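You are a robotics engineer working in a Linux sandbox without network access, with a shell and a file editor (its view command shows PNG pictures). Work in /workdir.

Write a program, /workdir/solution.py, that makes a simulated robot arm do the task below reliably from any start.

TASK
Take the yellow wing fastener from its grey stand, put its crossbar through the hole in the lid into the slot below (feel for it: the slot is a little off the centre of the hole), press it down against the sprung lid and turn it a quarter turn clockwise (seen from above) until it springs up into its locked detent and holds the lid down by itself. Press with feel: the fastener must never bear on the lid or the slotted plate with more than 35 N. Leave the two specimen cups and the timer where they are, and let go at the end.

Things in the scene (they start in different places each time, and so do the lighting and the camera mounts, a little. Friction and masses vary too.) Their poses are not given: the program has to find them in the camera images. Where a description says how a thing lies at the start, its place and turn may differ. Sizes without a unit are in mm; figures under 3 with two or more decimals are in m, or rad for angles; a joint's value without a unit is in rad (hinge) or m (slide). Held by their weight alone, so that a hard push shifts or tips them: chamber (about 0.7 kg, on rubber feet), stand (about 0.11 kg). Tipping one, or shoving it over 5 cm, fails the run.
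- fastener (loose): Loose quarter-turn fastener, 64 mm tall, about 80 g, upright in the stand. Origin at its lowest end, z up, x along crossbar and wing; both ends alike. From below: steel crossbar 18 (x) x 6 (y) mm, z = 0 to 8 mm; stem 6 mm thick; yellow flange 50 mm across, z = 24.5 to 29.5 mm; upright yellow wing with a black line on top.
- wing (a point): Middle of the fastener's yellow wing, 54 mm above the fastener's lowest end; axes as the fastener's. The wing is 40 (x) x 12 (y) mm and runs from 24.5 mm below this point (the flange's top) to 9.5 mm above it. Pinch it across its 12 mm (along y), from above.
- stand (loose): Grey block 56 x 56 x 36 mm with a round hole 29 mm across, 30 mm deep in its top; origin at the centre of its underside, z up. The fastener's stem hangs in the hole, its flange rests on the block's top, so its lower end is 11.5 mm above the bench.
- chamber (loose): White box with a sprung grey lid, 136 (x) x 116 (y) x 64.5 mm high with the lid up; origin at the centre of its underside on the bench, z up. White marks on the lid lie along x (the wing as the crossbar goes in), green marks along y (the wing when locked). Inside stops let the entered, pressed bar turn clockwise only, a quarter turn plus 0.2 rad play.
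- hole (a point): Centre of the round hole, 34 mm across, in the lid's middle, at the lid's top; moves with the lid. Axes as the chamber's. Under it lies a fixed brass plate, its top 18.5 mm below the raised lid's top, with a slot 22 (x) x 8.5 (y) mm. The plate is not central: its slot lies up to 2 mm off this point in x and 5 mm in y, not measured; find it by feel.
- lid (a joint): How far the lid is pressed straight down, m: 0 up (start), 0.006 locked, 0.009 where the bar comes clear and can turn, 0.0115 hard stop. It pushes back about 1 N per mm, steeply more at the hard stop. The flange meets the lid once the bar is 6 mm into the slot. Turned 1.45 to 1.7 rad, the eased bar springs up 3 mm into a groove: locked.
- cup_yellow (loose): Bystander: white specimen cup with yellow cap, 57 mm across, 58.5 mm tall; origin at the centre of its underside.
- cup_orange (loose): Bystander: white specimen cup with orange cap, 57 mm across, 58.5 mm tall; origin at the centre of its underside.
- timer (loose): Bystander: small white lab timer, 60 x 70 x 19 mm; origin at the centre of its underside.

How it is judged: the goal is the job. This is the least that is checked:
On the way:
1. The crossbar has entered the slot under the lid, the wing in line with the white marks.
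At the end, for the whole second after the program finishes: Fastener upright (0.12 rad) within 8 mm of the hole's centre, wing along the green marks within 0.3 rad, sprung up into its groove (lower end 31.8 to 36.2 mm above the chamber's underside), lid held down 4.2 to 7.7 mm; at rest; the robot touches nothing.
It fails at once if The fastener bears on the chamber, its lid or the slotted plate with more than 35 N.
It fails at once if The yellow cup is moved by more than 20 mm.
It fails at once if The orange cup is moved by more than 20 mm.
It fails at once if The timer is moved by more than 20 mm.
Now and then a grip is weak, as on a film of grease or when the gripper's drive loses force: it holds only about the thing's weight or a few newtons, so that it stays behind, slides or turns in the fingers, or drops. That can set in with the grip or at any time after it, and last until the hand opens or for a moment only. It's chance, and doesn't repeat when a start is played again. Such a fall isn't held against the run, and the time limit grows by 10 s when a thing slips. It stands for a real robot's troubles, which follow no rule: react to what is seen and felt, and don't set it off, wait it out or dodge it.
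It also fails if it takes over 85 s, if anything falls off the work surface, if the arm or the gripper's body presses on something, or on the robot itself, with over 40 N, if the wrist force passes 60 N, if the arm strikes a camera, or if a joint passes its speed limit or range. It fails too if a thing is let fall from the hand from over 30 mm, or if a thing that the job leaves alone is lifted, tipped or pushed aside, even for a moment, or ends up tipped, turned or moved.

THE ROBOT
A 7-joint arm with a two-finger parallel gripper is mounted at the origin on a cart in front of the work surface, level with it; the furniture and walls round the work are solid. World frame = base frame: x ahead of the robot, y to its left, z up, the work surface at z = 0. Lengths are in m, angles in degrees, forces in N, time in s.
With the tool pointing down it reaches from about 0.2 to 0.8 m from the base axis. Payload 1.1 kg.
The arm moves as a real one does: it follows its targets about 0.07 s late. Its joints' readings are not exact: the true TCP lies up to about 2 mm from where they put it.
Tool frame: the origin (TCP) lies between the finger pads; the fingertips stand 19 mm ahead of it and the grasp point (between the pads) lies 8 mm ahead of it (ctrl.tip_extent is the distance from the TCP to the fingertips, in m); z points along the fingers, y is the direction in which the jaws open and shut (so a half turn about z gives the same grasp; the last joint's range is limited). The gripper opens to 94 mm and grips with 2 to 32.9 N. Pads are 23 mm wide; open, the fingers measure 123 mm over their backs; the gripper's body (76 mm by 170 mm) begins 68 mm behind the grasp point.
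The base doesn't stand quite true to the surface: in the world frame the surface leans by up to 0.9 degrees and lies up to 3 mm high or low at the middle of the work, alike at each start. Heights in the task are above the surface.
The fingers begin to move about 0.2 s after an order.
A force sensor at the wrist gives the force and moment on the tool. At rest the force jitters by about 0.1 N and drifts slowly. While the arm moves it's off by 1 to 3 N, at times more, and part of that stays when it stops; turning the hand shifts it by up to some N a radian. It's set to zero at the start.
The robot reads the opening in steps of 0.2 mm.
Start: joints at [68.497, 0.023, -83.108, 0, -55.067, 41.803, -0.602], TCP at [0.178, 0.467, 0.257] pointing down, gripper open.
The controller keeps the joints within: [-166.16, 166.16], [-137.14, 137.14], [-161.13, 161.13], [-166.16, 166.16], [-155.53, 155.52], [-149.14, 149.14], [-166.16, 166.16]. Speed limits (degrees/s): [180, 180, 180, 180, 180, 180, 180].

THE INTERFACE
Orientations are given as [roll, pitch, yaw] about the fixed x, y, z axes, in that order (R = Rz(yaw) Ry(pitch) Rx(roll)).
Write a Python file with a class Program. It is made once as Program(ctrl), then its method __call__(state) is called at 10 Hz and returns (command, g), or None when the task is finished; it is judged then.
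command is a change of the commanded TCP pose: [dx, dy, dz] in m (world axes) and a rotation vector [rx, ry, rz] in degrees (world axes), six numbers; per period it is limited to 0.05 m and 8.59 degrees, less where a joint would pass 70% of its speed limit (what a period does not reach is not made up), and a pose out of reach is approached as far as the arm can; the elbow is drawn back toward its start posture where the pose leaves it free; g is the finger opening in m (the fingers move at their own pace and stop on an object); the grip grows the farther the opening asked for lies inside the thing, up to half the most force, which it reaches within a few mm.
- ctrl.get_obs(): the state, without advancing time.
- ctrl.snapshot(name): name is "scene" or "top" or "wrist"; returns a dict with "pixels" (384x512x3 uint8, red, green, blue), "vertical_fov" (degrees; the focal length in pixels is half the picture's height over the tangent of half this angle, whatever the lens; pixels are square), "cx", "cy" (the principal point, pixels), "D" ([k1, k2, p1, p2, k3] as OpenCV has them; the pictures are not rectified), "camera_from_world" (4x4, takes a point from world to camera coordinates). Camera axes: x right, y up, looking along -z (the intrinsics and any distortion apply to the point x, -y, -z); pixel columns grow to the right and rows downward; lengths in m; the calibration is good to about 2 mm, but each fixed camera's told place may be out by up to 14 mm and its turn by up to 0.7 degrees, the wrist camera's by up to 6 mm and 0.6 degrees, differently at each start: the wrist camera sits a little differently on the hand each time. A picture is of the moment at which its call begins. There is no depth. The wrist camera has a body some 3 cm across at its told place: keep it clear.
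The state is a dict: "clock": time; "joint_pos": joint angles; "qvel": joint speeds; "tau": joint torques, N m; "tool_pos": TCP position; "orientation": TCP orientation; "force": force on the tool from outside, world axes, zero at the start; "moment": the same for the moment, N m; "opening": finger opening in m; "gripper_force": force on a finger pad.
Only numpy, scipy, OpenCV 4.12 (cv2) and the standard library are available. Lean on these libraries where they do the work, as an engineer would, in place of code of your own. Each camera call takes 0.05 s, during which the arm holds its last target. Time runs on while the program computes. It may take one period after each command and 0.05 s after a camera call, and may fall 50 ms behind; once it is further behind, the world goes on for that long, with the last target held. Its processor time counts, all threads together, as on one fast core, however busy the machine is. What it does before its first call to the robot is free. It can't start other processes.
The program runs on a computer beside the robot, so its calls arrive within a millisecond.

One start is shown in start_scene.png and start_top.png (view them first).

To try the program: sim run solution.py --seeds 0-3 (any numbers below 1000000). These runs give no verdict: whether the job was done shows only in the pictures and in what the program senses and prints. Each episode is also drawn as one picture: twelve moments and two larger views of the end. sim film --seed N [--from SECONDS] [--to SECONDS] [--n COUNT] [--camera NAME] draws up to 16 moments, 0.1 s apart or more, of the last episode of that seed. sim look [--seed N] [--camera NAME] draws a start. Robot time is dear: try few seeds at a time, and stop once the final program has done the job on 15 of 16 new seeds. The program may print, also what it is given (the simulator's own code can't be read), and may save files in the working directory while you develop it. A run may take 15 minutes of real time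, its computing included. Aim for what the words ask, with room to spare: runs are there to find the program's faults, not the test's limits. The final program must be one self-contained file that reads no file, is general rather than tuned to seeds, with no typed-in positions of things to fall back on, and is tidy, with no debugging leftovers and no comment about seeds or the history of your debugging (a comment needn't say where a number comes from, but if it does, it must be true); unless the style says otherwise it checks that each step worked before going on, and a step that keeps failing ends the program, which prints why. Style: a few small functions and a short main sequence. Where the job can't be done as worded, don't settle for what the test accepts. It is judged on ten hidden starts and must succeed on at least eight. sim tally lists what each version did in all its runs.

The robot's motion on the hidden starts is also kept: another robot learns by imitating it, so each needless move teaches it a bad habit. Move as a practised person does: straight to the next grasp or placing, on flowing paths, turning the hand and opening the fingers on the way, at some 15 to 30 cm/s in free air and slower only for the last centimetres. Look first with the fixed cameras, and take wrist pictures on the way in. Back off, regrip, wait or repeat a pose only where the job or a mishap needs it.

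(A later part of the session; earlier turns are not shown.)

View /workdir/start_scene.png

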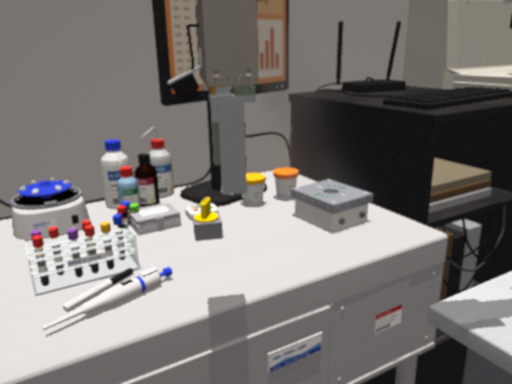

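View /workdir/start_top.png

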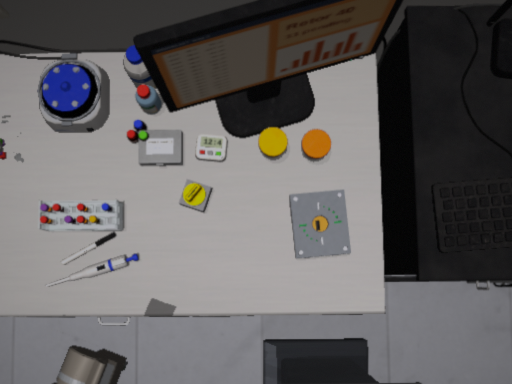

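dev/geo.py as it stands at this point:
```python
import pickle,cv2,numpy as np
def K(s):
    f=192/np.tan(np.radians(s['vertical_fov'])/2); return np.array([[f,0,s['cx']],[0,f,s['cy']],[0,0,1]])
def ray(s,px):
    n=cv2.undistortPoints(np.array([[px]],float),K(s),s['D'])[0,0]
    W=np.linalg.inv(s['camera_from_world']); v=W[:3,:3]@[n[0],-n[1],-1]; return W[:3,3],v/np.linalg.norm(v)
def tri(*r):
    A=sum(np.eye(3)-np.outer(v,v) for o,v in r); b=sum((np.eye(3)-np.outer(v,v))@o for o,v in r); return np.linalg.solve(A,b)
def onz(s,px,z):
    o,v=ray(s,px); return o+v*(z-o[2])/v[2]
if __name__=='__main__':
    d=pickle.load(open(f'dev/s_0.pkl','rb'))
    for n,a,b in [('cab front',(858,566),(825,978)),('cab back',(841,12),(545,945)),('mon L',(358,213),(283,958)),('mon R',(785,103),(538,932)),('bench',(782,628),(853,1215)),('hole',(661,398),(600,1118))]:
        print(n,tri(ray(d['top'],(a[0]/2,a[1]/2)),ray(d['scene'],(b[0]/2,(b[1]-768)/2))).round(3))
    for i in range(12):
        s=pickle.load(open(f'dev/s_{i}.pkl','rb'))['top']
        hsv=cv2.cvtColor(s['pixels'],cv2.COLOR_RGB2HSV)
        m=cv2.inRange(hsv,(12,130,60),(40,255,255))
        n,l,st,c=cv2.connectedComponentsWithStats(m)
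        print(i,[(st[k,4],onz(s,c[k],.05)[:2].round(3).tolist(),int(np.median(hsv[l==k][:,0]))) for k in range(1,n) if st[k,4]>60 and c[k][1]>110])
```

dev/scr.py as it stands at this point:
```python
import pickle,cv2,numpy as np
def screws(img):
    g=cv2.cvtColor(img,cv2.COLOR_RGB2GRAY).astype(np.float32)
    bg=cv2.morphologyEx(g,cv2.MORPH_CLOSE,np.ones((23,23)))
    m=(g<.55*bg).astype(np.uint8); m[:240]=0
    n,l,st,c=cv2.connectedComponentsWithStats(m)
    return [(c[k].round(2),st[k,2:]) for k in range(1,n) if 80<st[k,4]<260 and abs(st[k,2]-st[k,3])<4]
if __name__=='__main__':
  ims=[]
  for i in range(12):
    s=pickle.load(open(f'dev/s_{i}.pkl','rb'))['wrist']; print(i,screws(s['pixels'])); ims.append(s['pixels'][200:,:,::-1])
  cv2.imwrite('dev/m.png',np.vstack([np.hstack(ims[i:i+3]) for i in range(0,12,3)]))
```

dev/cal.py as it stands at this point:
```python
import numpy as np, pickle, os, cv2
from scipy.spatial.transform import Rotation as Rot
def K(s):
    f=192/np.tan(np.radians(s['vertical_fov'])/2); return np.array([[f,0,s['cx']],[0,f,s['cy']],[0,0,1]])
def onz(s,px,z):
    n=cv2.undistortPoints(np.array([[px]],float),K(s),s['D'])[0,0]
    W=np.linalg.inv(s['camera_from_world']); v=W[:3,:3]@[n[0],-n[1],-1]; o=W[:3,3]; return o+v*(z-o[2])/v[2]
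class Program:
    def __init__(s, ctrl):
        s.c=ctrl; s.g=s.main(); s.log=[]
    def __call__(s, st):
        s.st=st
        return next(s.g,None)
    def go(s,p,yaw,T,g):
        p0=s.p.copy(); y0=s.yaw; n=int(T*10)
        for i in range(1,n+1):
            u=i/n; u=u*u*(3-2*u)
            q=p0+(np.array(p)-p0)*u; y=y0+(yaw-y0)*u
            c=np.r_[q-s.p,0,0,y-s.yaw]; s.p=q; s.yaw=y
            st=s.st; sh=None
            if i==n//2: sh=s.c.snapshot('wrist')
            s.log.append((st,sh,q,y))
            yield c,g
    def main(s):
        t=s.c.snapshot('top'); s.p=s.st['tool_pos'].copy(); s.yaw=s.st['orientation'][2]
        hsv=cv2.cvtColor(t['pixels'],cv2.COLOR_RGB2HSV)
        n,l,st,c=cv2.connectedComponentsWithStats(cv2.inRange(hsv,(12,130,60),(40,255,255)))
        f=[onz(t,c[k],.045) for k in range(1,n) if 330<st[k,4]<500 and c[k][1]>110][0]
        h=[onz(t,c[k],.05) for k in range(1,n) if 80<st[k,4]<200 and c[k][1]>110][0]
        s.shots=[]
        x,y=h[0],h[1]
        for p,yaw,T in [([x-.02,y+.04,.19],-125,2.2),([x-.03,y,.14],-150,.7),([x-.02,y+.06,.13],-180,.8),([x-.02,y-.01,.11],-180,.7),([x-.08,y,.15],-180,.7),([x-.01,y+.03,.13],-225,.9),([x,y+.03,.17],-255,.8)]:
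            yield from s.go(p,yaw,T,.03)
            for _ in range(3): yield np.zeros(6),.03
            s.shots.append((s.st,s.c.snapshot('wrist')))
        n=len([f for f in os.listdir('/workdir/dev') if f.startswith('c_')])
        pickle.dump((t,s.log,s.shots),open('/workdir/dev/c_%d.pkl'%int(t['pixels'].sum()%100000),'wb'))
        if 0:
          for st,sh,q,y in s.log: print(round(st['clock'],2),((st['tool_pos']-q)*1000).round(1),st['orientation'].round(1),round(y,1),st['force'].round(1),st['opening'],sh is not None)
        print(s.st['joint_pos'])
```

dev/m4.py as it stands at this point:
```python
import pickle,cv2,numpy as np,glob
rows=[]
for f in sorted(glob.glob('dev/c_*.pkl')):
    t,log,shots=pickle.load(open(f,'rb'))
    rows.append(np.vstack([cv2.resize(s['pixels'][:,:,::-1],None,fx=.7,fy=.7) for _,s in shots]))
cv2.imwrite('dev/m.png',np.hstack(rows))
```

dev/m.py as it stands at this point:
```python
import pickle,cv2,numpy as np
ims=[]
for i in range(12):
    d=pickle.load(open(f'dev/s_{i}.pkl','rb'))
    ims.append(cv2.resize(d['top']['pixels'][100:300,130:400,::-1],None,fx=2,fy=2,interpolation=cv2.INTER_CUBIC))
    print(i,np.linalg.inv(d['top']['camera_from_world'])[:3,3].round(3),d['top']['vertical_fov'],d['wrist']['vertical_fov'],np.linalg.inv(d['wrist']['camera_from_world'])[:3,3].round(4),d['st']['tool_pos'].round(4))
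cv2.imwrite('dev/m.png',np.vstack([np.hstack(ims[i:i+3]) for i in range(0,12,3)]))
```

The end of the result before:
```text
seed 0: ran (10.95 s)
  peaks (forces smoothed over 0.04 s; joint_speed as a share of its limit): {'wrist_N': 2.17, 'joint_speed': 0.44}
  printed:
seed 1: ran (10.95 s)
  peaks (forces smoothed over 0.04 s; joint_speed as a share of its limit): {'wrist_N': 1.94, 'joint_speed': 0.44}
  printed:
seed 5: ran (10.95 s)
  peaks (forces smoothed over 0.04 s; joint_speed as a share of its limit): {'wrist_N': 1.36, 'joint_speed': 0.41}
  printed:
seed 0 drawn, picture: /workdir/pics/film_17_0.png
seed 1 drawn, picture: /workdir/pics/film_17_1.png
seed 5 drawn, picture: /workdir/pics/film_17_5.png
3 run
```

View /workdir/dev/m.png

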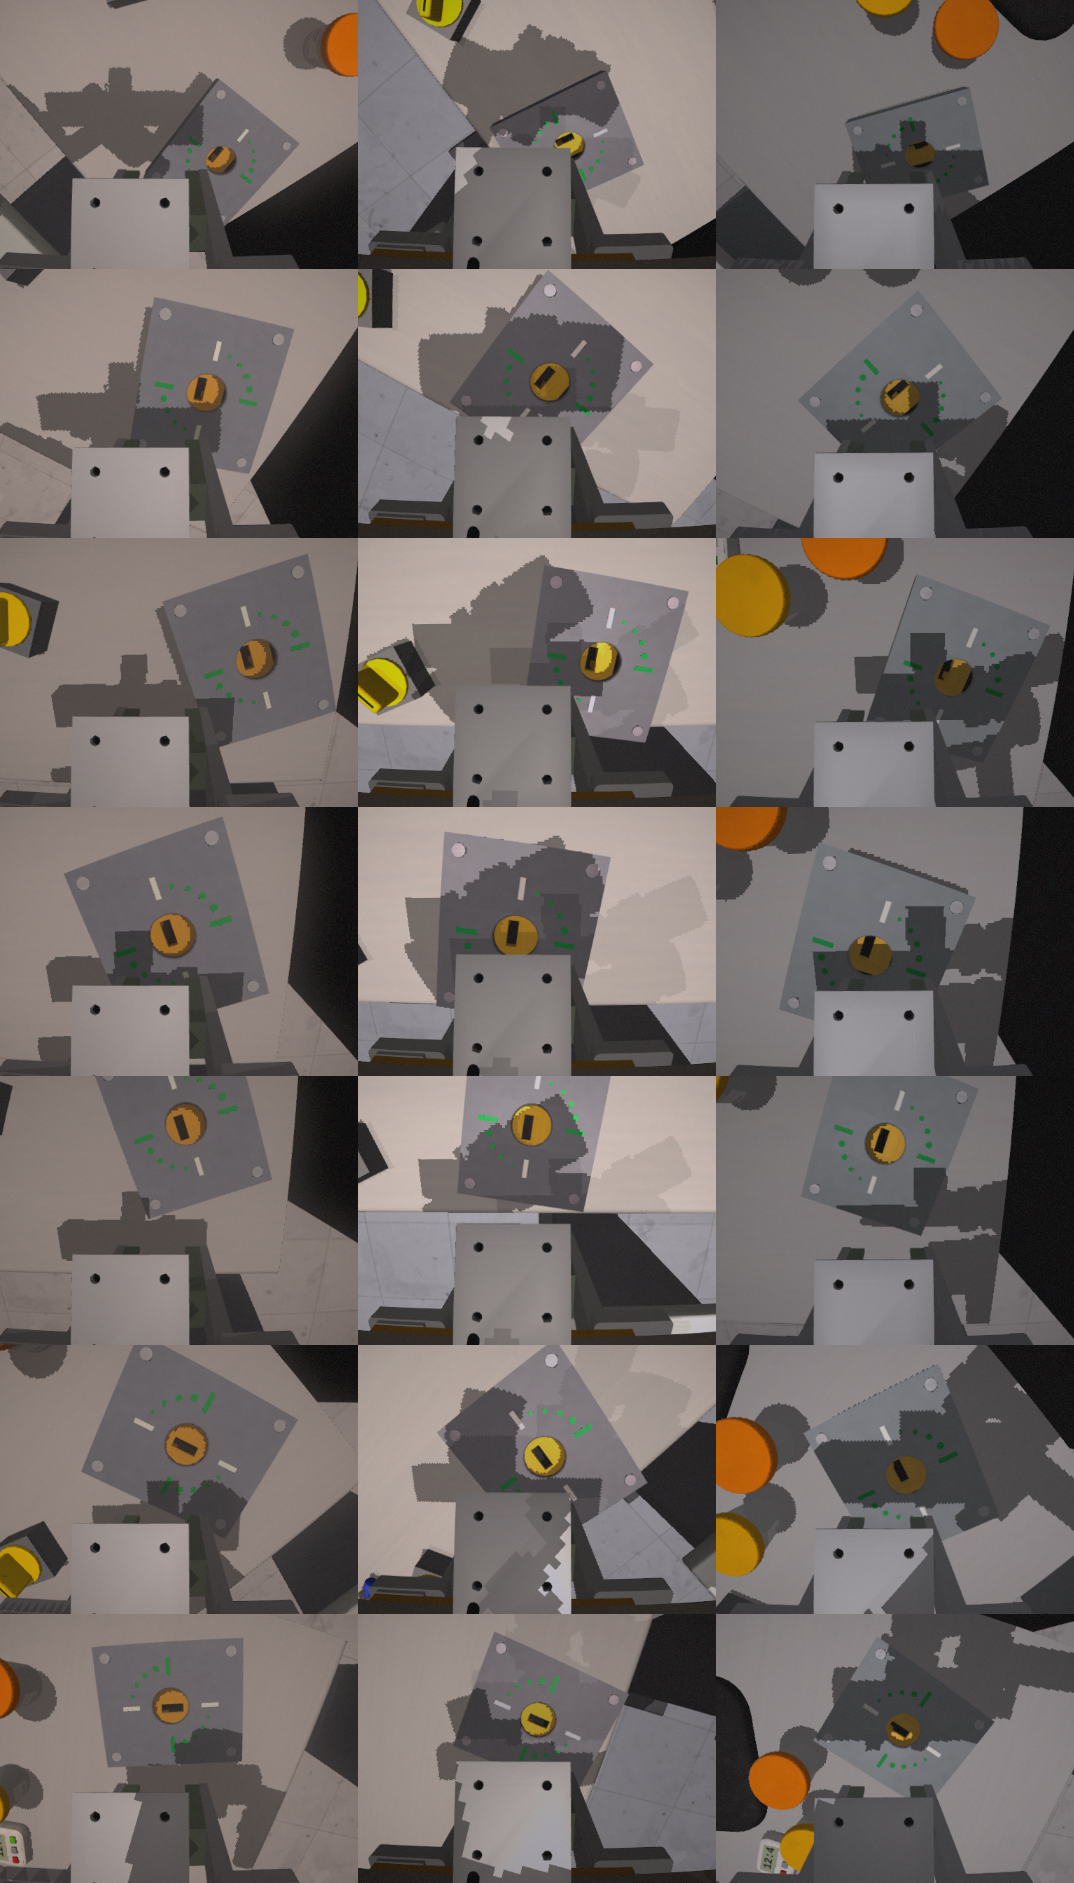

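```bash
cd /workdir; python3 - <<'E'
s=open('dev/cal.py').read()
a=s.index("        for p,yaw,T in"); b=s.index("        n=len(")
s=s[:a]+'''        yield from s.go([x-.03,y,.14],-180,2.2,.03)
        Rc=Rot.identity()
        for p,rv in [([x-.03,y,.14],(0,0,0)),([x-.06,y,.13],(0,-22,0)),([x-.03,y+.04,.13],(-20,0,0)),([x-.0,y+.02,.14],(0,14,0)),([x-.03,y-.02,.14],(16,0,0))]:
            Rn=Rot.from_rotvec(rv,degrees=True); d=(Rn*Rc.inv()).as_rotvec(degrees=True); dp=np.array(p)-s.p; Rc=Rn; s.p=np.array(p)
            w=np.sin(np.linspace(0,np.pi,10)[1:-1]); w/=w.sum()
            if any(rv):
              for k in w: yield np.r_[dp*k,d*k],.03
            for _ in range(3): yield np.zeros(6),.03
            s.shots.append((s.st,s.c.snapshot('wrist')))
'''+s[b:]
s=s.replace("c_%d","t_%d")
open('dev/cal2.py','w').write(s)
E
sim run dev/cal2.py --seeds 0,5 | grep -v '^ *\[\|e+0'; ls dev
cat > dev/ortho.py <<'E'
import pickle,cv2,numpy as np,glob,sys
sys.path.insert(0,'dev')
from geo import *
def proj(s,P):
    M=s['camera_from_world']; q=(P@M[:3,:3].T+M[:3,3])*[1,-1,-1]
    n=q[...,:2]/q[...,2:]; r=(n**2).sum(-1,keepdims=True); k=K(s)
    return n*(1+s['D'][0]*r)*k[0,0]+k[:2,2]
ims=[]
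for f in sorted(glob.glob('dev/c_*.pkl')):
    t,log,shots=pickle.load(open(f,'rb')); s=shots[4][1]
    hsv=cv2.cvtColor(s['pixels'],cv2.COLOR_RGB2HSV); m=cv2.inRange(hsv,(10,130,40),(40,255,255)); m[:20]=0;m[200:]=0;m[:,:150]=0;m[:,350:]=0
    v,u=np.nonzero(m); c=onz(s,(u.mean(),v.mean()),.0645)
    g=(np.mgrid[:600,:600]-300)*-.0002
    P=np.dstack([g[0]+c[0],g[1]+c[1],np.full((600,600),.0645)])
    ims.append(cv2.remap(s['pixels'][:,:,::-1],proj(s,P).astype(np.float32),None,cv2.INTER_CUBIC))
cv2.imwrite('dev/m.png',np.hstack(ims))
E
python3 dev/ortho.py
```

View /workdir/dev/m.png

```text
seed 0: ran (8.55 s)
  peaks (forces smoothed over 0.04 s; joint_speed as a share of its limit): {'wrist_N': 2.3, 'joint_speed': 0.3}
  printed:
      34.16749916  -9.94890698]
seed 5: ran (8.55 s)
  peaks (forces smoothed over 0.04 s; joint_speed as a share of its limit): {'wrist_N': 1.53, 'joint_speed': 0.38}
  printed:
       25.25008841    5.97105436]
seed 0 drawn, picture: /workdir/pics/film_19_0.png
seed 5 drawn, picture: /workdir/pics/film_19_5.png
2 run
c_39426.pkl
c_54916.pkl
c_63029.pkl
cal.py
cal2.py
f_0.pkl
f_1.pkl
fly.py
geo.py
m.png
m.py
m2.py
m3.py
m4.py
s_0.pkl
s_1.pkl
s_10.pkl
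s_11.pkl
s_2.pkl
s_3.pkl
s_4.pkl
s_5.pkl
s_6.pkl
s_7.pkl
s_8.pkl
s_9.pkl
scr.py
snap.py
t_54916.pkl
t_63029.pkl
```

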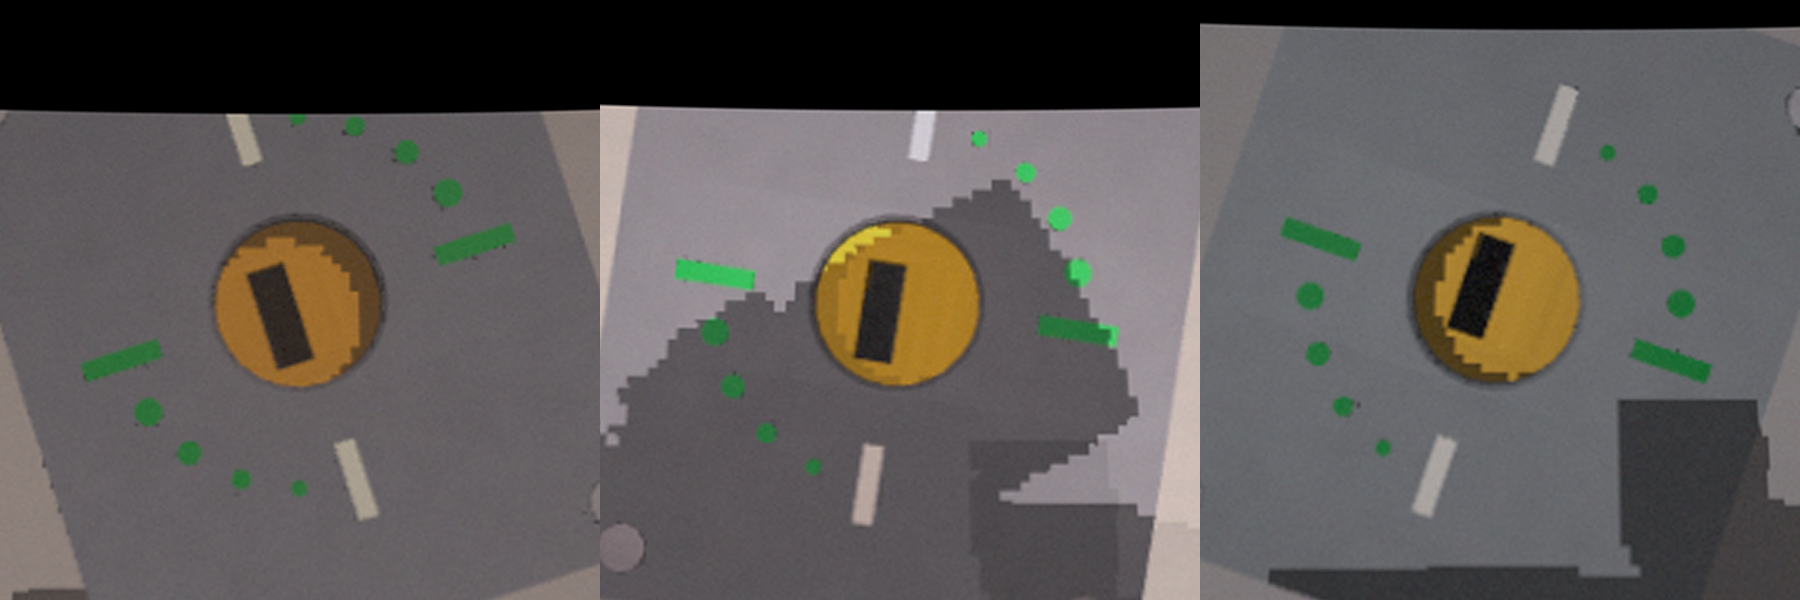

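```bash
cd /workdir; cat > dev/ba.py <<'E'
import pickle,cv2,numpy as np,glob,sys,os
sys.path.insert(0,'dev')
from geo import *
from scr import screws
from scipy.spatial.transform import Rotation as Rot
from scipy.optimize import least_squares
def T(p):
    M=np.eye(4); M[:3,:3]=Rot.from_rotvec(p[3:]).as_matrix(); M[:3,3]=p[:3]; return M
def tool(st):
    M=np.eye(4); M[:3,:3]=Rot.from_euler('xyz',st['orientation'],degrees=True).as_matrix(); M[:3,3]=st['tool_pos']; return M
def proj(s,M,P):
    q=(P@M[:3,:3].T+M[:3,3])*[1,-1,-1]
    n=q[...,:2]/q[...,2:]; r=(n**2).sum(-1,keepdims=True); k=K(s)
    return n*(1+s['D'][0]*r)*k[0,0]+k[:2,2]
def greens(img):
    f=img.astype(np.float32); w=(f[...,1]-np.maximum(f[...,0],f[...,2]))/(f[...,1]+8)
    n,l,st,c=cv2.connectedComponentsWithStats(((w>.22)&(f[...,1]>30)).astype(np.uint8)); return c[1:][st[1:,4]>8]
ang=np.radians([-18,-36,-54,-72,-90]); 
def marks(r,a): 
    m=np.c_[r*np.cos(a),r*np.sin(a),0*a]; return np.r_[m,-m]
data=[]
for f in sorted(glob.glob('dev/c_*.pkl')):
    t,log,shots=pickle.load(open(f,'rb')); mov=[(l[0],l[1]) for l in log if l[1] is not None]
    if os.path.exists(f.replace('c_','t_')): shots=shots+pickle.load(open(f.replace('c_','t_'),'rb'))[2]
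    s=shots[4][1]; P=np.array([onz(s,p,.0645) for p in greens(s['pixels'])])
    hsv=cv2.cvtColor(s['pixels'],cv2.COLOR_RGB2HSV); m=cv2.inRange(hsv,(10,130,40),(40,255,255)); m[:20]=0;m[200:]=0;m[:,:150]=0;m[:,350:]=0
    v,u=np.nonzero(m); c=onz(s,(u.mean(),v.mean()),.0645)
    best=min(np.radians(np.arange(-40,40)),key=lambda y:np.minimum(.005,np.linalg.norm((marks(.037,ang)@T(np.r_[c,0,0,y])[:3,:3].T+c)[None]-P[:,None],axis=2).min(1)).sum())
    data.append((shots,mov,np.r_[c,0,0,best]))
    print(np.round(np.linalg.inv(s['camera_from_world']@tool(shots[4][0])),4))
def res(x,thr,which=0):
    out=[]; mk=marks(x[:5],x[5:10])
    for i,d in enumerate(data):
        C=T(x[10+12*i:16+12*i]); L=T(x[16+12*i:22+12*i])
        for j,(st,s) in enumerate(d[which]):
            W=tool(st); M=s['camera_from_world']@W@np.linalg.inv(C)@np.linalg.inv(W)@L
            if 'g' not in s: s['g']=greens(s['pixels'])
            if not len(s['g']): continue
            e=proj(s,M,mk)[None]-s['g'][:,None]; k=np.linalg.norm(e,axis=2).argmin(1); e=e[np.arange(len(k)),k]
            if thr=='show': print(i,j,len(e),np.median(e,0).round(2),np.median(np.linalg.norm(e,axis=1)).round(2)); continue
            out.append(e.ravel())
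    out.append([(x[9]+np.pi/2)*1e4]); 
    for i in range(3): out.append(x[10+12*i:13+12*i]*20)
    return np.concatenate(out)
x=np.r_[[.037]*5,ang,np.concatenate([np.r_[np.zeros(6),d[2]] for d in data])]
for sc in (10,3,1,.4):
    x=least_squares(res,x,args=(0,),loss='cauchy',f_scale=sc,x_scale=.01,max_nfev=30).x
res(x,'show'); print('moving'); res(x,'show',1)
print(x[:5]*1000,np.degrees(x[5:10]))
rays=[]
for i,d in enumerate(data):
    C=T(x[10+12*i:16+12*i]); st,s=d[0][4]; cam=C@np.linalg.inv(s['camera_from_world']@tool(st))
    print('shift',((cam-np.linalg.inv(s['camera_from_world']@tool(st)))[:3,3]*1000).round(2),np.degrees(x[13+12*i:16+12*i]).round(2),'lid',(x[16+12*i:19+12*i]*1000).round(1),np.degrees(x[19+12*i:22+12*i]).round(2))
    sc=[c for c,z in screws(s['pixels']) if 120<c[0]<300 and c[1]<310 and z[2]>95]; sc.sort(key=lambda c:c[0]); print(sc)
    s2=dict(s,camera_from_world=np.linalg.inv(cam)); rays.append([ray(s2,c) for c in sc])
for k in (0,1):
  for idx in ((0,1,2),(1,2)):
    P=tri(*[rays[i][k] for i in idx]); print(P*1000,[np.linalg.norm(np.cross(P-r[k][0],r[k][1])).round(5)*1000 for r in rays])
E
python3 dev/ba.py
```

```text
[[ 1.300e-03 -9.569e-01 -2.904e-01 -7.980e-02]
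 [-1.000e+00 -1.400e-03 -0.000e+00 -8.000e-03]
 [-4.000e-04  2.904e-01 -9.569e-01 -1.330e-01]
 [ 0.000e+00  0.000e+00  0.000e+00  1.000e+00]]
[[ 1.300e-03 -9.569e-01 -2.903e-01 -7.980e-02]
 [-1.000e+00 -1.400e-03 -0.000e+00 -8.000e-03]
 [-4.000e-04  2.903e-01 -9.569e-01 -1.330e-01]
 [ 0.000e+00  0.000e+00  0.000e+00  1.000e+00]]
[[ 1.400e-03 -9.569e-01 -2.903e-01 -7.980e-02]
 [-1.000e+00 -1.400e-03 -0.000e+00 -8.000e-03]
 [-4.000e-04  2.903e-01 -9.569e-01 -1.331e-01]
 [ 0.000e+00  0.000e+00  0.000e+00  1.000e+00]]
0 0 9 [ 0.04 -0.1 ] 0.21
0 1 10 [-0.01  0.02] 0.09
0 2 10 [0.06 0.19] 0.22
0 3 10 [-0.01 -0.05] 0.08
0 4 10 [-0.12  0.  ] 0.19
0 5 10 [ 0.03 -0.12] 0.16
0 6 11 [-0.01  0.03] 0.14
1 0 9 [ 0.03 -0.13] 0.14
1 1 10 [-0.01  0.07] 0.13
1 2 9 [0.22 0.15] 0.3
1 3 7 [ 0.05 -0.05] 0.07
1 4 10 [-0.11  0.08] 0.26
1 5 7 [-0.03 -0.08] 0.16
1 6 10 [-0.03 -0.  ] 0.12
1 7 10 [-0.04 -0.05] 0.1
1 8 10 [0.75 1.02] 1.23
1 9 9 [0.24 0.22] 0.31
1 10 8 [-0.22 -0.25] 0.33
1 11 10 [-0.27 -0.68] 0.77
2 0 9 [-0.05 -0.16] 0.19
2 1 10 [0.04 0.01] 0.13
2 2 10 [0.09 0.17] 0.19
2 3 9 [-0.06 -0.02] 0.18
2 4 10 [-0.12  0.07] 0.17
2 5 9 [-0.02 -0.18] 0.18
2 6 10 [-0.04  0.06] 0.17
2 7 10 [-0.04 -0.11] 0.16
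2 8 10 [0.46 0.42] 0.64
2 9 10 [0.2  0.43] 0.49
2 10 10 [-0.12 -0.15] 0.23
2 11 10 [-0.41 -0.58] 0.73
moving
0 0 3 [-0.42  0.3 ] 0.53
0 1 9 [ 0.17 -0.09] 0.21
0 2 10 [ 0.05 -0.01] 0.15
0 3 10 [0.1  0.15] 0.18
0 4 10 [-0.05 -0.14] 0.19
0 5 10 [0.04 0.35] 0.37
0 6 10 [-0.12 -0.08] 0.18
1 0 8 [-0.21  0.33] 0.42
1 1 9 [-0.   -0.11] 0.18
1 2 10 [-0.06  0.06] 0.11
1 3 9 [0.24 0.23] 0.32
1 4 8 [-0.02 -0.02] 0.15
1 5 10 [0.1  0.16] 0.26
1 6 7 [-0.08 -0.12] 0.21
2 1 9 [ 0.1  -0.12] 0.26
2 2 10 [-0.03 -0.01] 0.09
2 3 10 [0.05 0.18] 0.21
2 4 9 [-0.01 -0.05] 0.12
2 5 10 [0.03 0.1 ] 0.17
2 6 10 [-0.04 -0.18] 0.2
[37.06020632 37.07041764 37.06631288 37.06024492 37.07136527] [-17.98769303 -35.97137584 -53.97515561 -71.97214338 -90.        ]
shift [ -1.71  -4.23 -10.72] [-0.07 -0.15  0.02] lid [483.6  41.1  75.5] [ 0.04  0.76 18.17]
[array([135.67, 289.26]), array([234.86, 289.67])]
shift [ 4.23  1.58 -2.06] [-0.22  0.07 -0.44] lid [401.  183.4  64.4] [-0.38  0.47 -8.38]
[array([171.94, 244.68]), array([269.51, 245.14])]
shift [-2.65  2.56  1.51] [ 0.27 -0.09 -0.02] lid [548.4  58.5  63. ] [ -0.36   0.54 -19.18]
[array([174.37, 297.92]), array([275.45, 297.43])]
[ -60.21625217    2.29521913 -103.67741849] [np.float64(3.4299999999999997), np.float64(0.51), np.float64(3.15)]
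[-51.14940373   6.87657442 -84.29577294] [np.float64(6.680000000000001), np.float64(0.030000000000000002), np.float64(0.030000000000000002)]
[-55.21452644  -8.18681419 -95.07008592] [np.float64(3.75), np.float64(1.11), np.float64(2.65)]
[-51.29378694  -8.35627348 -84.3836755 ] [np.float64(6.08), np.float64(0.06999999999999999), np.float64(0.06999999999999999)]
```

```bash
cd /workdir; cat > dev/vision.py <<'E'
"""Fit the quarter-turn fastener: pick it from its stand, enter the slot, press, turn, let go."""
from itertools import permutations

import cv2
import numpy as np
from scipy.optimize import least_squares
from scipy.spatial.transform import Rotation

MM = 0.001
UP = np.array([0.0, 0.0, 1.0])

# The fastener, heights above its lowest end.
FLANGE_RADIUS, FLANGE_BOTTOM, FLANGE_TOP = 25 * MM, 24.5 * MM, 29.5 * MM
WING_TOP, WING_THICKNESS = 63.5 * MM, 12 * MM
END_IN_STAND = 11.5 * MM

# The chamber; MARKS are the centres of the lid's green bars and dots, about the hole.
LID_TOP, HOLE_RADIUS, PLATE_DEPTH = 64.5 * MM, 17 * MM, 18.5 * MM
SLOT_HALF, SLOT_RANGE = np.array([11, 4.25]) * MM, np.array([2, 5]) * MM
MARK_ANGLES = np.radians([-18, -36, -54, -72, -90, 162, 144, 126, 108, 90])
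MARKS = 37 * MM * np.c_[np.cos(MARK_ANGLES), np.sin(MARK_ANGLES), np.zeros(10)]

# Two screw holes on the hand that the wrist camera always sees, in the tool frame.
SCREWS = np.array([[-51.2, 6.9, -84.3], [-51.2, -8.35, -84.3]]) * MM


def about_z(yaw):
    return Rotation.from_rotvec(yaw * UP).as_matrix()


def nearest_half_turn(yaw, reference):
    """The angle that equals yaw up to half turns and lies nearest the reference."""
    return reference + (yaw - reference + np.pi / 2) % np.pi - np.pi / 2


# ---------------------------------------------------------------- seeing
# A pose is the array [x, y, z, yaw]: of the fastener's lowest end, or of the lid's hole.

class View:
    """A picture with its camera model."""

    def __init__(self, shot):
        self.rgb = shot["pixels"].astype(np.float32)
        self.focal = len(self.rgb) / 2 / np.tan(np.radians(shot["vertical_fov"]) / 2)
        self.K = np.array([[self.focal, 0, shot["cx"]], [0, self.focal, shot["cy"]], [0, 0, 1]])
        self.D = np.asarray(shot["D"], float)
        world_from_camera = np.linalg.inv(shot["camera_from_world"])
        self.axes, self.eye = world_from_camera[:3, :3] * [1, -1, -1], world_from_camera[:3, 3]
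        red, green, blue = cv2.split(self.rgb)
        self.yellow = (np.minimum(red, green) - blue) / (np.maximum(red, green) + 8)
        self.green = (green - np.maximum(red, blue)) / (green + 8)

    def pixels(self, points):
        local = (np.reshape(points, (-1, 3)) - self.eye) @ self.axes
        return cv2.projectPoints(local, np.zeros(3), np.zeros(3), self.K, self.D)[0][:, 0]

    def rays(self, pixels):
        flat = cv2.undistortPoints(np.reshape(pixels, (-1, 1, 2)).astype(float), self.K, self.D)
        return np.c_[flat[:, 0], np.ones(len(flat))] @ self.axes.T

    def at_height(self, rays, z):
        return self.eye + rays * (z - self.eye[2]) / rays[:, 2:]

    def sample(self, image, points):
        where = self.pixels(points).astype(np.float32)
        return cv2.remap(image, where[:, None], None, cv2.INTER_LINEAR)[:, 0]

    def yellow_outlines(self):
        outlines, _ = cv2.findContours(np.uint8(self.yellow > 0.33), cv2.RETR_EXTERNAL, cv2.CHAIN_APPROX_NONE)
        return [outline[:, 0] for outline in outlines if len(outline) > 25]

    def yellow_discs(self, z):
        """Centre and radius of the circle round each yellow patch, taken to lie at height z."""
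        for outline in self.yellow_outlines():
            points = self.at_height(self.rays(outline), z)[:, :2] / MM
            centre, radius = cv2.minEnclosingCircle(np.float32(points))
            yield np.r_[np.array(centre) * MM, z], radius * MM


def blob_centres(mask, least, most):
    _, _, stats, centres = cv2.connectedComponentsWithStats(np.uint8(mask))
    area = stats[:, cv2.CC_STAT_AREA]
    return centres[(area >= least) & (area <= most)]


def mount_error(view, tcp, tool_axes):
    """How far the wrist camera sits from its told place (tool frame), by the hand's screw holes."""
    grey = view.rgb.mean(axis=2)
    plate = cv2.morphologyEx(grey, cv2.MORPH_CLOSE, np.ones((23, 23)))
    spots = blob_centres(grey < 0.55 * plate, 80, 260)
    screws = tcp + SCREWS @ tool_axes.T
    spots = spots[np.linalg.norm(spots - view.pixels(screws).mean(axis=0), axis=1) < 130]
    fits = []
    for pair in permutations(spots, 2):
        across = np.vstack([np.cross(np.eye(3), ray) for ray in view.rays(pair)])
        wanted = np.r_[across[:3] @ (screws[0] - view.eye), across[3:] @ (screws[1] - view.eye)]
        shift = np.linalg.lstsq(across, wanted, rcond=None)[0]
        if np.linalg.norm(across @ shift - wanted) < 0.3 * MM and np.linalg.norm(shift) < 11 * MM:
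            fits.append(shift @ tool_axes)
    return min(fits, key=np.linalg.norm, default=None)


def spot_fastener(view):
    """Rough pose of the upright fastener from above: a 50 mm yellow disc with streaks along the wing."""
    grid = np.mgrid[-15:16, -15:16, 0:1].reshape(3, -1).T * MM
    found = []
    for centre, radius in view.yellow_discs(END_IN_STAND + FLANGE_TOP):
        patch = view.sample(view.rgb, centre + grid).reshape(31, 31, 3)[..., :2].mean(axis=2)
        dx, dy = np.gradient(patch / patch.mean())
        streaks = np.mean((dy - 1j * dx) ** 2)
        if abs(radius - FLANGE_RADIUS) < 4 * MM:
            found.append((abs(streaks), np.r_[centre[:2], END_IN_STAND, np.angle(streaks) / 2]))
    return max(found, key=lambda item: item[0])[1] if found else None


def spot_lid(view):
    """Rough pose of the lid from above: the brass patch that has the green marks round it."""
    yaws = np.radians(np.arange(-90, 90))
    marks = np.array([MARKS @ about_z(yaw).T for yaw in yaws])
    weights = np.tile([1, 1, 1, 1, 4], 2) / 16
    found = []
    for centre, radius in view.yellow_discs(LID_TOP):
        if abs(radius - HOLE_RADIUS) < 5 * MM:
            score = view.sample(view.green, centre + marks).reshape(len(yaws), -1) @ weights
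            found.append((score.max() - np.median(score), np.r_[centre, yaws[score.argmax()]]))
    score, pose = max(found, key=lambda item: item[0], default=(0, None))
    if DEBUG: print('lid score', score)
    return pose if score > 0.05 else None


def fit_fastener(view, guess):
    """Pose of the upright fastener from close by: the flange's rim and the wing's black line."""
    expected = view.pixels(guess[:3] + FLANGE_TOP * UP)[0]
    outline = min(view.yellow_outlines(), default=None,
                  key=lambda points: np.linalg.norm(points.mean(axis=0) - expected) / len(points))
    if outline is None:
        return None
    rays = view.rays(outline)

    def off_rim(end):
        radii = [np.linalg.norm(view.at_height(rays, end[2] + z)[:, :2] - end[:2], axis=1)
                 for z in (FLANGE_BOTTOM, FLANGE_TOP)]
        half_pixel = 0.5 * (view.eye[2] - end[2] - FLANGE_TOP) / view.focal
        return np.minimum(*radii) + half_pixel - FLANGE_RADIUS

    end = np.r_[view.at_height(rays, guess[2] + FLANGE_TOP)[:, :2].mean(axis=0), guess[2]]
    for scale in (1.5 * MM, 0.4 * MM):
        end = least_squares(off_rim, end, loss="cauchy", f_scale=scale, x_scale=MM, max_nfev=20).x
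    on_rim = np.mean(np.abs(off_rim(end)) < 0.7 * MM)

    inside = cv2.erode(cv2.fillPoly(np.zeros(view.yellow.shape, np.uint8), [outline], 1), np.ones((3, 3)))
    red = view.rgb[..., 0]
    dark = (red < 0.45 * cv2.morphologyEx(red, cv2.MORPH_CLOSE, np.ones((7, 7)))) & (view.yellow < 0.5)
    line = np.argwhere(dark & (inside > 0))[:, ::-1]
    if DEBUG: print('rim', on_rim, len(line), end=' ')
    if on_rim < 0.55 or len(line) < 20 or np.linalg.norm(end - guess[:3]) > 45 * MM:
        return None
    line = view.at_height(view.rays(line), end[2] + WING_TOP)[:, :2] - end[:2]
    dx, dy, x, y = cv2.fitLine(np.float32(line / MM), cv2.DIST_HUBER, 0, 0.01, 0.001)[:, 0]
    if DEBUG: print('line',x,y)
    if abs(x * dy - y * dx) > 3:
        return None
    return np.r_[end, nearest_half_turn(np.arctan2(dy, dx), guess[3])]


def fit_lid(view, guess):
    """Pose of the lid from close by, from its green marks."""
    spots = blob_centres((view.green > 0.22) & (view.rgb[..., 1] > 30), 8, 400)
    if len(spots) < 6:
        return None
    rays = view.rays(spots)

    def misses(pose):
        marks = pose[:3] + MARKS @ about_z(pose[3]).T
        gaps = (view.at_height(rays, pose[2])[:, None] - marks)[..., :2]
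        return gaps[np.arange(len(gaps)), np.linalg.norm(gaps, axis=2).argmin(axis=1)]

    centres = view.at_height(rays, guess[2])[:, None] - MARKS @ about_z(guess[3]).T
    pose = min((np.r_[centre, guess[3]] for centre in centres.reshape(-1, 3)),
               key=lambda trial: np.minimum(np.linalg.norm(misses(trial), axis=1), 6 * MM).sum())
    for scale in (2 * MM, 0.3 * MM):
        pose = least_squares(lambda trial: misses(trial).ravel(), pose, loss="cauchy", f_scale=scale,
                             x_scale=[MM, MM, MM, 0.03], max_nfev=20).x
    matched = np.sum(np.linalg.norm(misses(pose), axis=1) < 0.6 * MM)
    if DEBUG: print('matched', matched, end=' ')
    return pose if matched >= 6 and np.linalg.norm(pose[:3] - guess[:3]) < 45 * MM else None


def slot_votes(view, lid):
    """For each place the slot may have (0.25 mm steps): black minus brass seen there through the hole."""
    step = 0.25 * MM
    reach = np.round((SLOT_HALF + SLOT_RANGE + MM) / step).astype(int)
    grid = np.mgrid[-reach[0]:reach[0] + 1, -reach[1]:reach[1] + 1, 0:1].reshape(3, -1).T * step
    plate = lid[:3] - PLATE_DEPTH * UP + grid @ about_z(lid[3]).T
    through = np.linalg.norm(view.at_height(plate - view.eye, lid[2]) - lid[:3], axis=1) < HOLE_RADIUS - 1.5 * MM
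    red = np.zeros(len(plate))
    red[through] = view.sample(view.rgb, plate[through])[:, 0] if through.any() else 0
    yellow = np.zeros(len(plate)); yellow[through] = view.sample(view.yellow, plate[through])
    black = np.where(through, np.clip((0.3 - yellow) / 0.15, -1, 1), 0)
    black = np.float32(black).reshape(2 * reach + 1)
    slot = np.ones(np.round(2 * SLOT_HALF / step).astype(int) + 1, np.float32)
    if DEBUG: DEBUG.append(black)
    return cv2.matchTemplate(black, slot, cv2.TM_CCORR) / slot.size


def best_slot(votes):
    """The slot's offset from the hole, in the lid's axes."""
    best = np.argwhere(votes > votes.max() - 0.005).mean(axis=0)
    return np.r_[(best - (np.array(votes.shape) - 1) / 2) * 0.25 * MM, 0]
DEBUG=[]
E
cat > dev/tv.py <<'E'
import sys,pickle,glob,time; sys.path.insert(0,'dev')
from vision import *
import vision
np.set_printoptions(precision=2,suppress=True,linewidth=160)
def ax(st): return Rotation.from_euler('xyz',st['orientation'],degrees=True).as_matrix()
def sh(p): return None if p is None else np.r_[p[:3]*1000,np.degrees(p[3])]
vision.DEBUG.append(np.zeros((113,83)))
for i in range(12):
    d=pickle.load(open(f'dev/s_{i}.pkl','rb')); t=time.process_time(); v=View(d['top'])
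    print(i,sh(spot_fastener(v)),sh(spot_lid(v)),mount_error(View(d['wrist']),d['st']['tool_pos'],ax(d['st']))*1000,round(time.process_time()-t,3))
for f in glob.glob('dev/f_*.pkl')+glob.glob('dev/c_*.pkl'):
    D=pickle.load(open(f,'rb')); v=View(D[0]); F=spot_fastener(v); L=spot_lid(v); print(f,sh(F),sh(L))
    shots=[(l[0],l[1]) for l in D[1] if l[1] is not None] if len(D)==2 else D[2]
    for st,s in shots:
        v=View(s); m=mount_error(v,st['tool_pos'],ax(st)); v.eye=v.eye+ax(st)@m
        t=time.process_time()
        if len(D)==2 and np.linalg.norm(st['tool_pos'][:2]-F[:2])<.18: print('F',((st['tool_pos']-F[:3])*1000).round(),m*1000,sh(fit_fastener(v,F)),round(time.process_time()-t,3))
        if np.linalg.norm(st['tool_pos'][:2]-L[:2])<.18:
            l=fit_lid(v,L); vo=slot_votes(v,l) if l is not None else None
            print('L',((st['tool_pos']-L[:3])*1000).round(),sh(l),None if l is None else (best_slot(vo)*1000,vo.max()),round(time.process_time()-t,3))
im=[np.pad(np.uint8((b+1)*127),3) for b in vision.DEBUG]; im+= [im[0]]*(-len(im)%10)
cv2.imwrite('dev/m.png',cv2.resize(np.vstack([np.hstack(im[i:i+10]) for i in range(0,len(im),10)]),None,fx=1.5,fy=1.5))
E
OMP_NUM_THREADS=1 python3 dev/tv.py
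```

View /workdir/dev/m.png

```text
lid score 0.26476494716553134
0 [561.09 369.14  11.5   -2.07] [551.88  58.12  64.5  -20.  ] [-2.54  2.38  1.85] 0.094
lid score 0.26481914356554626
1 [483.47 364.97  11.5   13.68] [486.28 112.09  64.5  -17.  ] [-3.84  0.64 -0.54] 0.06
lid score 0.3359650559914371
2 [506.18 281.49  11.5   -9.29] [471.87  59.72  64.5   18.  ] [-2.09 -3.79  0.16] 0.05
lid score 0.31468498791218735
3 [466.95 303.59  11.5  -12.47] [432.08  35.19  64.5    4.  ] [0.87 0.55 2.33] 0.053
lid score 0.295148465942475
4 [445.71 359.08  11.5   46.14] [448.48 117.96  64.5  -18.  ] [ 1.46  0.03 -4.55] 0.061
lid score 0.3069063855073182
5 [373.9  387.57  11.5   40.78] [398.75 184.12  64.5   -9.  ] [ 4.29  1.55 -2.4 ] 0.071
lid score 0.22348263702588156
6 [528.72 316.76  11.5    3.21] [514.04  43.18  64.5   -5.  ] [0.46 1.92 4.13] 0.056
lid score 0.2930963540566154
7 [452.06 341.91  11.5   -3.27] [503.81  80.75  64.5  -11.  ] [ 0.45 -2.    1.03] 0.064
lid score 0.33408275080728345
8 [549.03 313.78  11.5  -15.89] [535.82  96.69  64.5   11.  ] [-0.84 -2.16  1.26] 0.053
lid score 0.30949085630709305
9 [511.55 429.59  11.5   10.29] [502.   105.25  64.5   11.  ] [-0.08  2.19  1.83] 0.052
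lid score 0.23005574053968303
10 [503.12 396.53  11.5   25.93] [514.77  70.79  64.5  -14.  ] [-3.02 -3.27 -2.6 ] 0.067
lid score 0.28530635524657555
11 [535.17 277.05  11.5   -3.81] [540.51  37.51  64.5  -19.  ] [-4.08  1.01 -1.89] 0.052
lid score 0.22348263702588156
dev/f_1.pkl [528.72 316.76  11.5    3.21] [514.04  43.18  64.5   -5.  ]
rim 0.8888888888888888 107 line -4.617633 -0.3625893
F [-107.   45.  178.] [0.47 1.93 4.17] [531.54 321.98   5.35   5.1 ] 0.033
rim 0.9119170984455959 108 line 4.78308 0.5334054
F [-45.  19. 161.] [0.46 1.92 4.14] [530.71 322.75   7.21   5.52] 0.021
rim 0.8472906403940886 99 line -3.3045998 -0.22905035
F [ -7.   2. 151.] [0.47 1.93 4.15] [529.89 323.02   5.99   4.83] 0.024
rim 0.8341463414634146 100 line 1.1689774 0.1732758
F [  0.  -0. 148.] [0.5  1.93 4.2 ] [529.63 323.11   5.53   4.31] 0.024
rim 0.8222222222222222 126 line 0.9759092 0.1523663
F [  0.  -0. 126.] [0.46 1.92 4.14] [529.65 323.13   5.65   4.85] 0.024
rim 0.6847133757961783 0 F [ -0.  -0. 104.] [0.49 1.93 4.2 ] None 0.025
rim 0.6807817589576547 0 F [-0. -0. 99.] [0.51 1.93 4.21] None 0.026
rim 0.6864686468646864 0 F [  0.  -2. 100.] [0.49 1.94 4.18] None 0.029
rim 0.8071748878923767 115 line -2.5494804 -0.031823903
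F [ -0. -24. 131.] [0.49 1.93 4.18] [529.44 323.55   5.09   4.57] 0.026
rim 0.8104265402843602 109 line 0.45707032 0.22749145
F [ -1. -34. 140.] [0.47 1.93 4.16] [529.56 323.66   5.25   4.64] 0.028
rim 0.784037558685446 120 line 0.7284474 0.26973107
F [ -3. -67. 138.] [0.51 1.93 4.21] [529.53 324.22   5.24   4.23] 0.023
rim 0.4260089686098655 103 F [  -5. -122.  136.] [0.47 1.93 4.17] None 0.047
matched 6 L [  9. 152.  83.] [516.02  48.68  64.01  -4.5 ] (array([2.9, 5.8, 0. ]), np.float32(-0.021141319)) 0.095
matched 10 L [ 6. 90. 80.] [515.87  48.57  64.08  -4.72] (array([3. , 5.5, 0. ]), np.float32(0.06497192)) 0.041
matched 8 L [ 3. 35. 78.] [515.84  48.38  64.01  -4.84] (array([3. , 4.5, 0. ]), np.float32(0.4438972)) 0.035
matched 8 L [ 1. -1. 76.] [515.63  48.17  63.65  -4.81] (array([2.92, 4.08, 0.  ]), np.float32(0.5788862)) 0.04
matched 8 L [ 1. -7. 76.] [515.74  48.15  64.01  -4.83] (array([2.92, 3.92, 0.  ]), np.float32(0.57474256)) 0.041
lid score 0.26476494716553134
dev/f_0.pkl [561.09 369.14  11.5   -2.07] [551.88  58.12  64.5  -20.  ]
rim 0.8917525773195877 101 line 1.0526351 -0.15486601
F [-117.   30.  179.] [-2.54  2.36  1.88] [552.28 371.     4.95  -0.69] 0.025
rim 0.8860103626943006 92 line 1.0282298 -0.17922927
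F [-49.  13. 162.] [-2.52  2.38  1.88] [551.65 371.41   5.81  -1.3 ] 0.03
rim 0.8325123152709359 84 line 0.7745881 -0.16916926
F [ -8.   2. 151.] [-2.55  2.39  1.85] [550.96 371.61   4.69  -1.28] 0.022
rim 0.8155339805825242 84 line 3.8240638 -0.26226658
F [ -0.   0. 149.] [-2.55  2.39  1.86] [551.17 371.6    5.47  -1.46] 0.026
rim 0.6006493506493507 0 F [ -0.   0. 126.] [-2.54  2.37  1.86] None 0.028
rim 0.6631205673758865 0 F [ -1.  -0. 104.] [-2.55  2.38  1.83] None 0.03
rim 0.6436363636363637 0 F [-1. -0. 99.] [-2.54  2.39  1.83] None 0.032
rim 0.6340579710144928 0 F [ -1.  -2. 100.] [-2.55  2.38  1.84] None 0.028
rim 0.7990867579908676 106 line 0.9352989 -0.05748676
F [ -0. -24. 132.] [-2.53  2.39  1.84] [550.97 371.79   5.34  -1.6 ] 0.027
rim 0.6027397260273972 0 F [ -2. -35. 139.] [-2.56  2.39  1.82] None 0.03
rim 0.7767441860465116 120 line 0.7259088 0.14332043
F [ -2. -72. 138.] [-2.54  2.38  1.82] [550.92 372.49   5.31  -1.55] 0.025
rim 0.4090909090909091 101 F [  -4. -134.  136.] [-2.54  2.37  1.85] None 0.026
matched 5 L [  6. 178.  83.] None None 0.052
matched 10 L [  4. 108.  80.] [548.06  59.53  62.35 -18.93] (array([2.38, 6.  , 0.  ]), np.float32(-0.05584228)) 0.041
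matched 8 L [ 3. 45. 78.] [548.08  59.38  62.76 -19.19] (array([3.  , 5.88, 0.  ]), np.float32(0.2067)) 0.046
matched 8 L [ 2.  5. 76.] [548.09  59.34  63.05 -19.23] (array([3., 5., 0.]), np.float32(0.44946215)) 0.043
matched 8 L [ 2. -2. 76.] [548.24  59.22  63.72 -19.15] (array([3., 5., 0.]), np.float32(0.48616683)) 0.048
lid score 0.3359650559914371
dev/c_39426.pkl [506.18 281.49  11.5   -9.29] [471.87  59.72  64.5   18.  ]
matched 8 L [-19.  38. 126.] [483.09  40.67  64.32  18.33] (array([-0.62,  4.38,  0.  ]), np.float32(0.52133787)) 0.037
matched 10 L [-28.  -2.  77.] [483.06  41.09  64.5   18.31] (array([-0.56,  4.11,  0.  ]), np.float32(0.73704505)) 0.041
matched 10 L [-19.  56.  66.] [483.28  41.54  64.66  18.44] (array([-0.5 ,  4.12,  0.  ]), np.float32(0.70177907)) 0.039
matched 10 L [-18. -12.  46.] [483.24  41.26  64.74  18.26] (array([-0.75,  3.88,  0.  ]), np.float32(0.68082106)) 0.044
matched 10 L [-78.  -2.  87.] [482.97  41.22  64.28  18.22] (array([-1.,  4.,  0.]), np.float32(0.8575814)) 0.052
matched 10 L [-11.  28.  66.] [483.32  41.56  64.69  18.22] (array([-0.88,  3.83,  0.  ]), np.float32(0.76099056)) 0.046
matched 10 L [  1.  30. 106.] [483.49  41.68  64.5   18.12] (array([-1.25,  3.88,  0.  ]), np.float32(0.77419287)) 0.044
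lid score 0.3069063855073182
dev/c_54916.pkl [373.9  387.57  11.5   40.78] [398.75 184.12  64.5   -9.  ]
matched 9 L [-20.  39. 126.] [401.3  183.46  65.73  -8.85] (array([-2.47,  5.78,  0.  ]), np.float32(0.23949462)) 0.043
matched 10 L [-30.  -1.  75.] [401.47 183.09  65.33  -8.78] (array([-1.64,  3.96,  0.  ]), np.float32(0.5275972)) 0.045
matched 9 L [-19.  57.  67.] [401.1  183.27  65.66  -8.82] (array([-0.16,  4.52,  0.  ]), np.float32(0.32748616)) 0.04
matched 7 L [-19. -12.  46.] [401.37 183.    64.81  -8.86] (array([-1.69,  3.61,  0.  ]), np.float32(0.6042946)) 0.042
matched 10 L [-80.  -1.  87.] [401.35 182.34  65.86  -8.85] (array([-2.05,  3.65,  0.  ]), np.float32(0.71682394)) 0.046
matched 6 L [-12.  30.  66.] [400.82 182.85  64.64  -8.87] (array([-1.88,  3.75,  0.  ]), np.float32(0.50561106)) 0.048
matched 10 L [  0.  29. 105.] [400.46 182.96  64.68  -8.86] (array([-1.96,  3.5 ,  0.  ]), np.float32(0.43659988)) 0.045
lid score 0.26476494716553134
dev/c_63029.pkl [561.09 369.14  11.5   -2.07] [551.88  58.12  64.5  -20.  ]
matched 9 L [-18.  37. 127.] [547.23  58.78  63.27 -19.02] (array([2.88, 6.  , 0.  ]), np.float32(0.31248373)) 0.045
matched 10 L [-27.  -2.  76.] [547.67  59.07  63.16 -19.07] (array([2.38, 5.05, 0.  ]), np.float32(0.4335566)) 0.049
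matched 9 L [-18.  56.  67.] [548.2   59.46  63.01 -19.12] (array([2.88, 5.88, 0.  ]), np.float32(0.25378302)) 0.052
matched 9 L [-18. -13.  46.] [548.14  59.1   63.28 -19.12] (array([3.  , 4.62, 0.  ]), np.float32(0.5992424)) 0.049
matched 10 L [-77.  -2.  87.] [548.02  59.3   63.36 -19.23] (array([0.95, 4.4 , 0.  ]), np.float32(0.7097588)) 0.053
matched 9 L [-10.  28.  66.] [548.7   59.31  63.18 -19.21] (array([2.88, 4.38, 0.  ]), np.float32(0.6529567)) 0.05
matched 10 L [  2.  29. 107.] [549.3   58.7   63.82 -19.25] (array([1.88, 4.12, 0.  ]), np.float32(0.49434805)) 0.052
```

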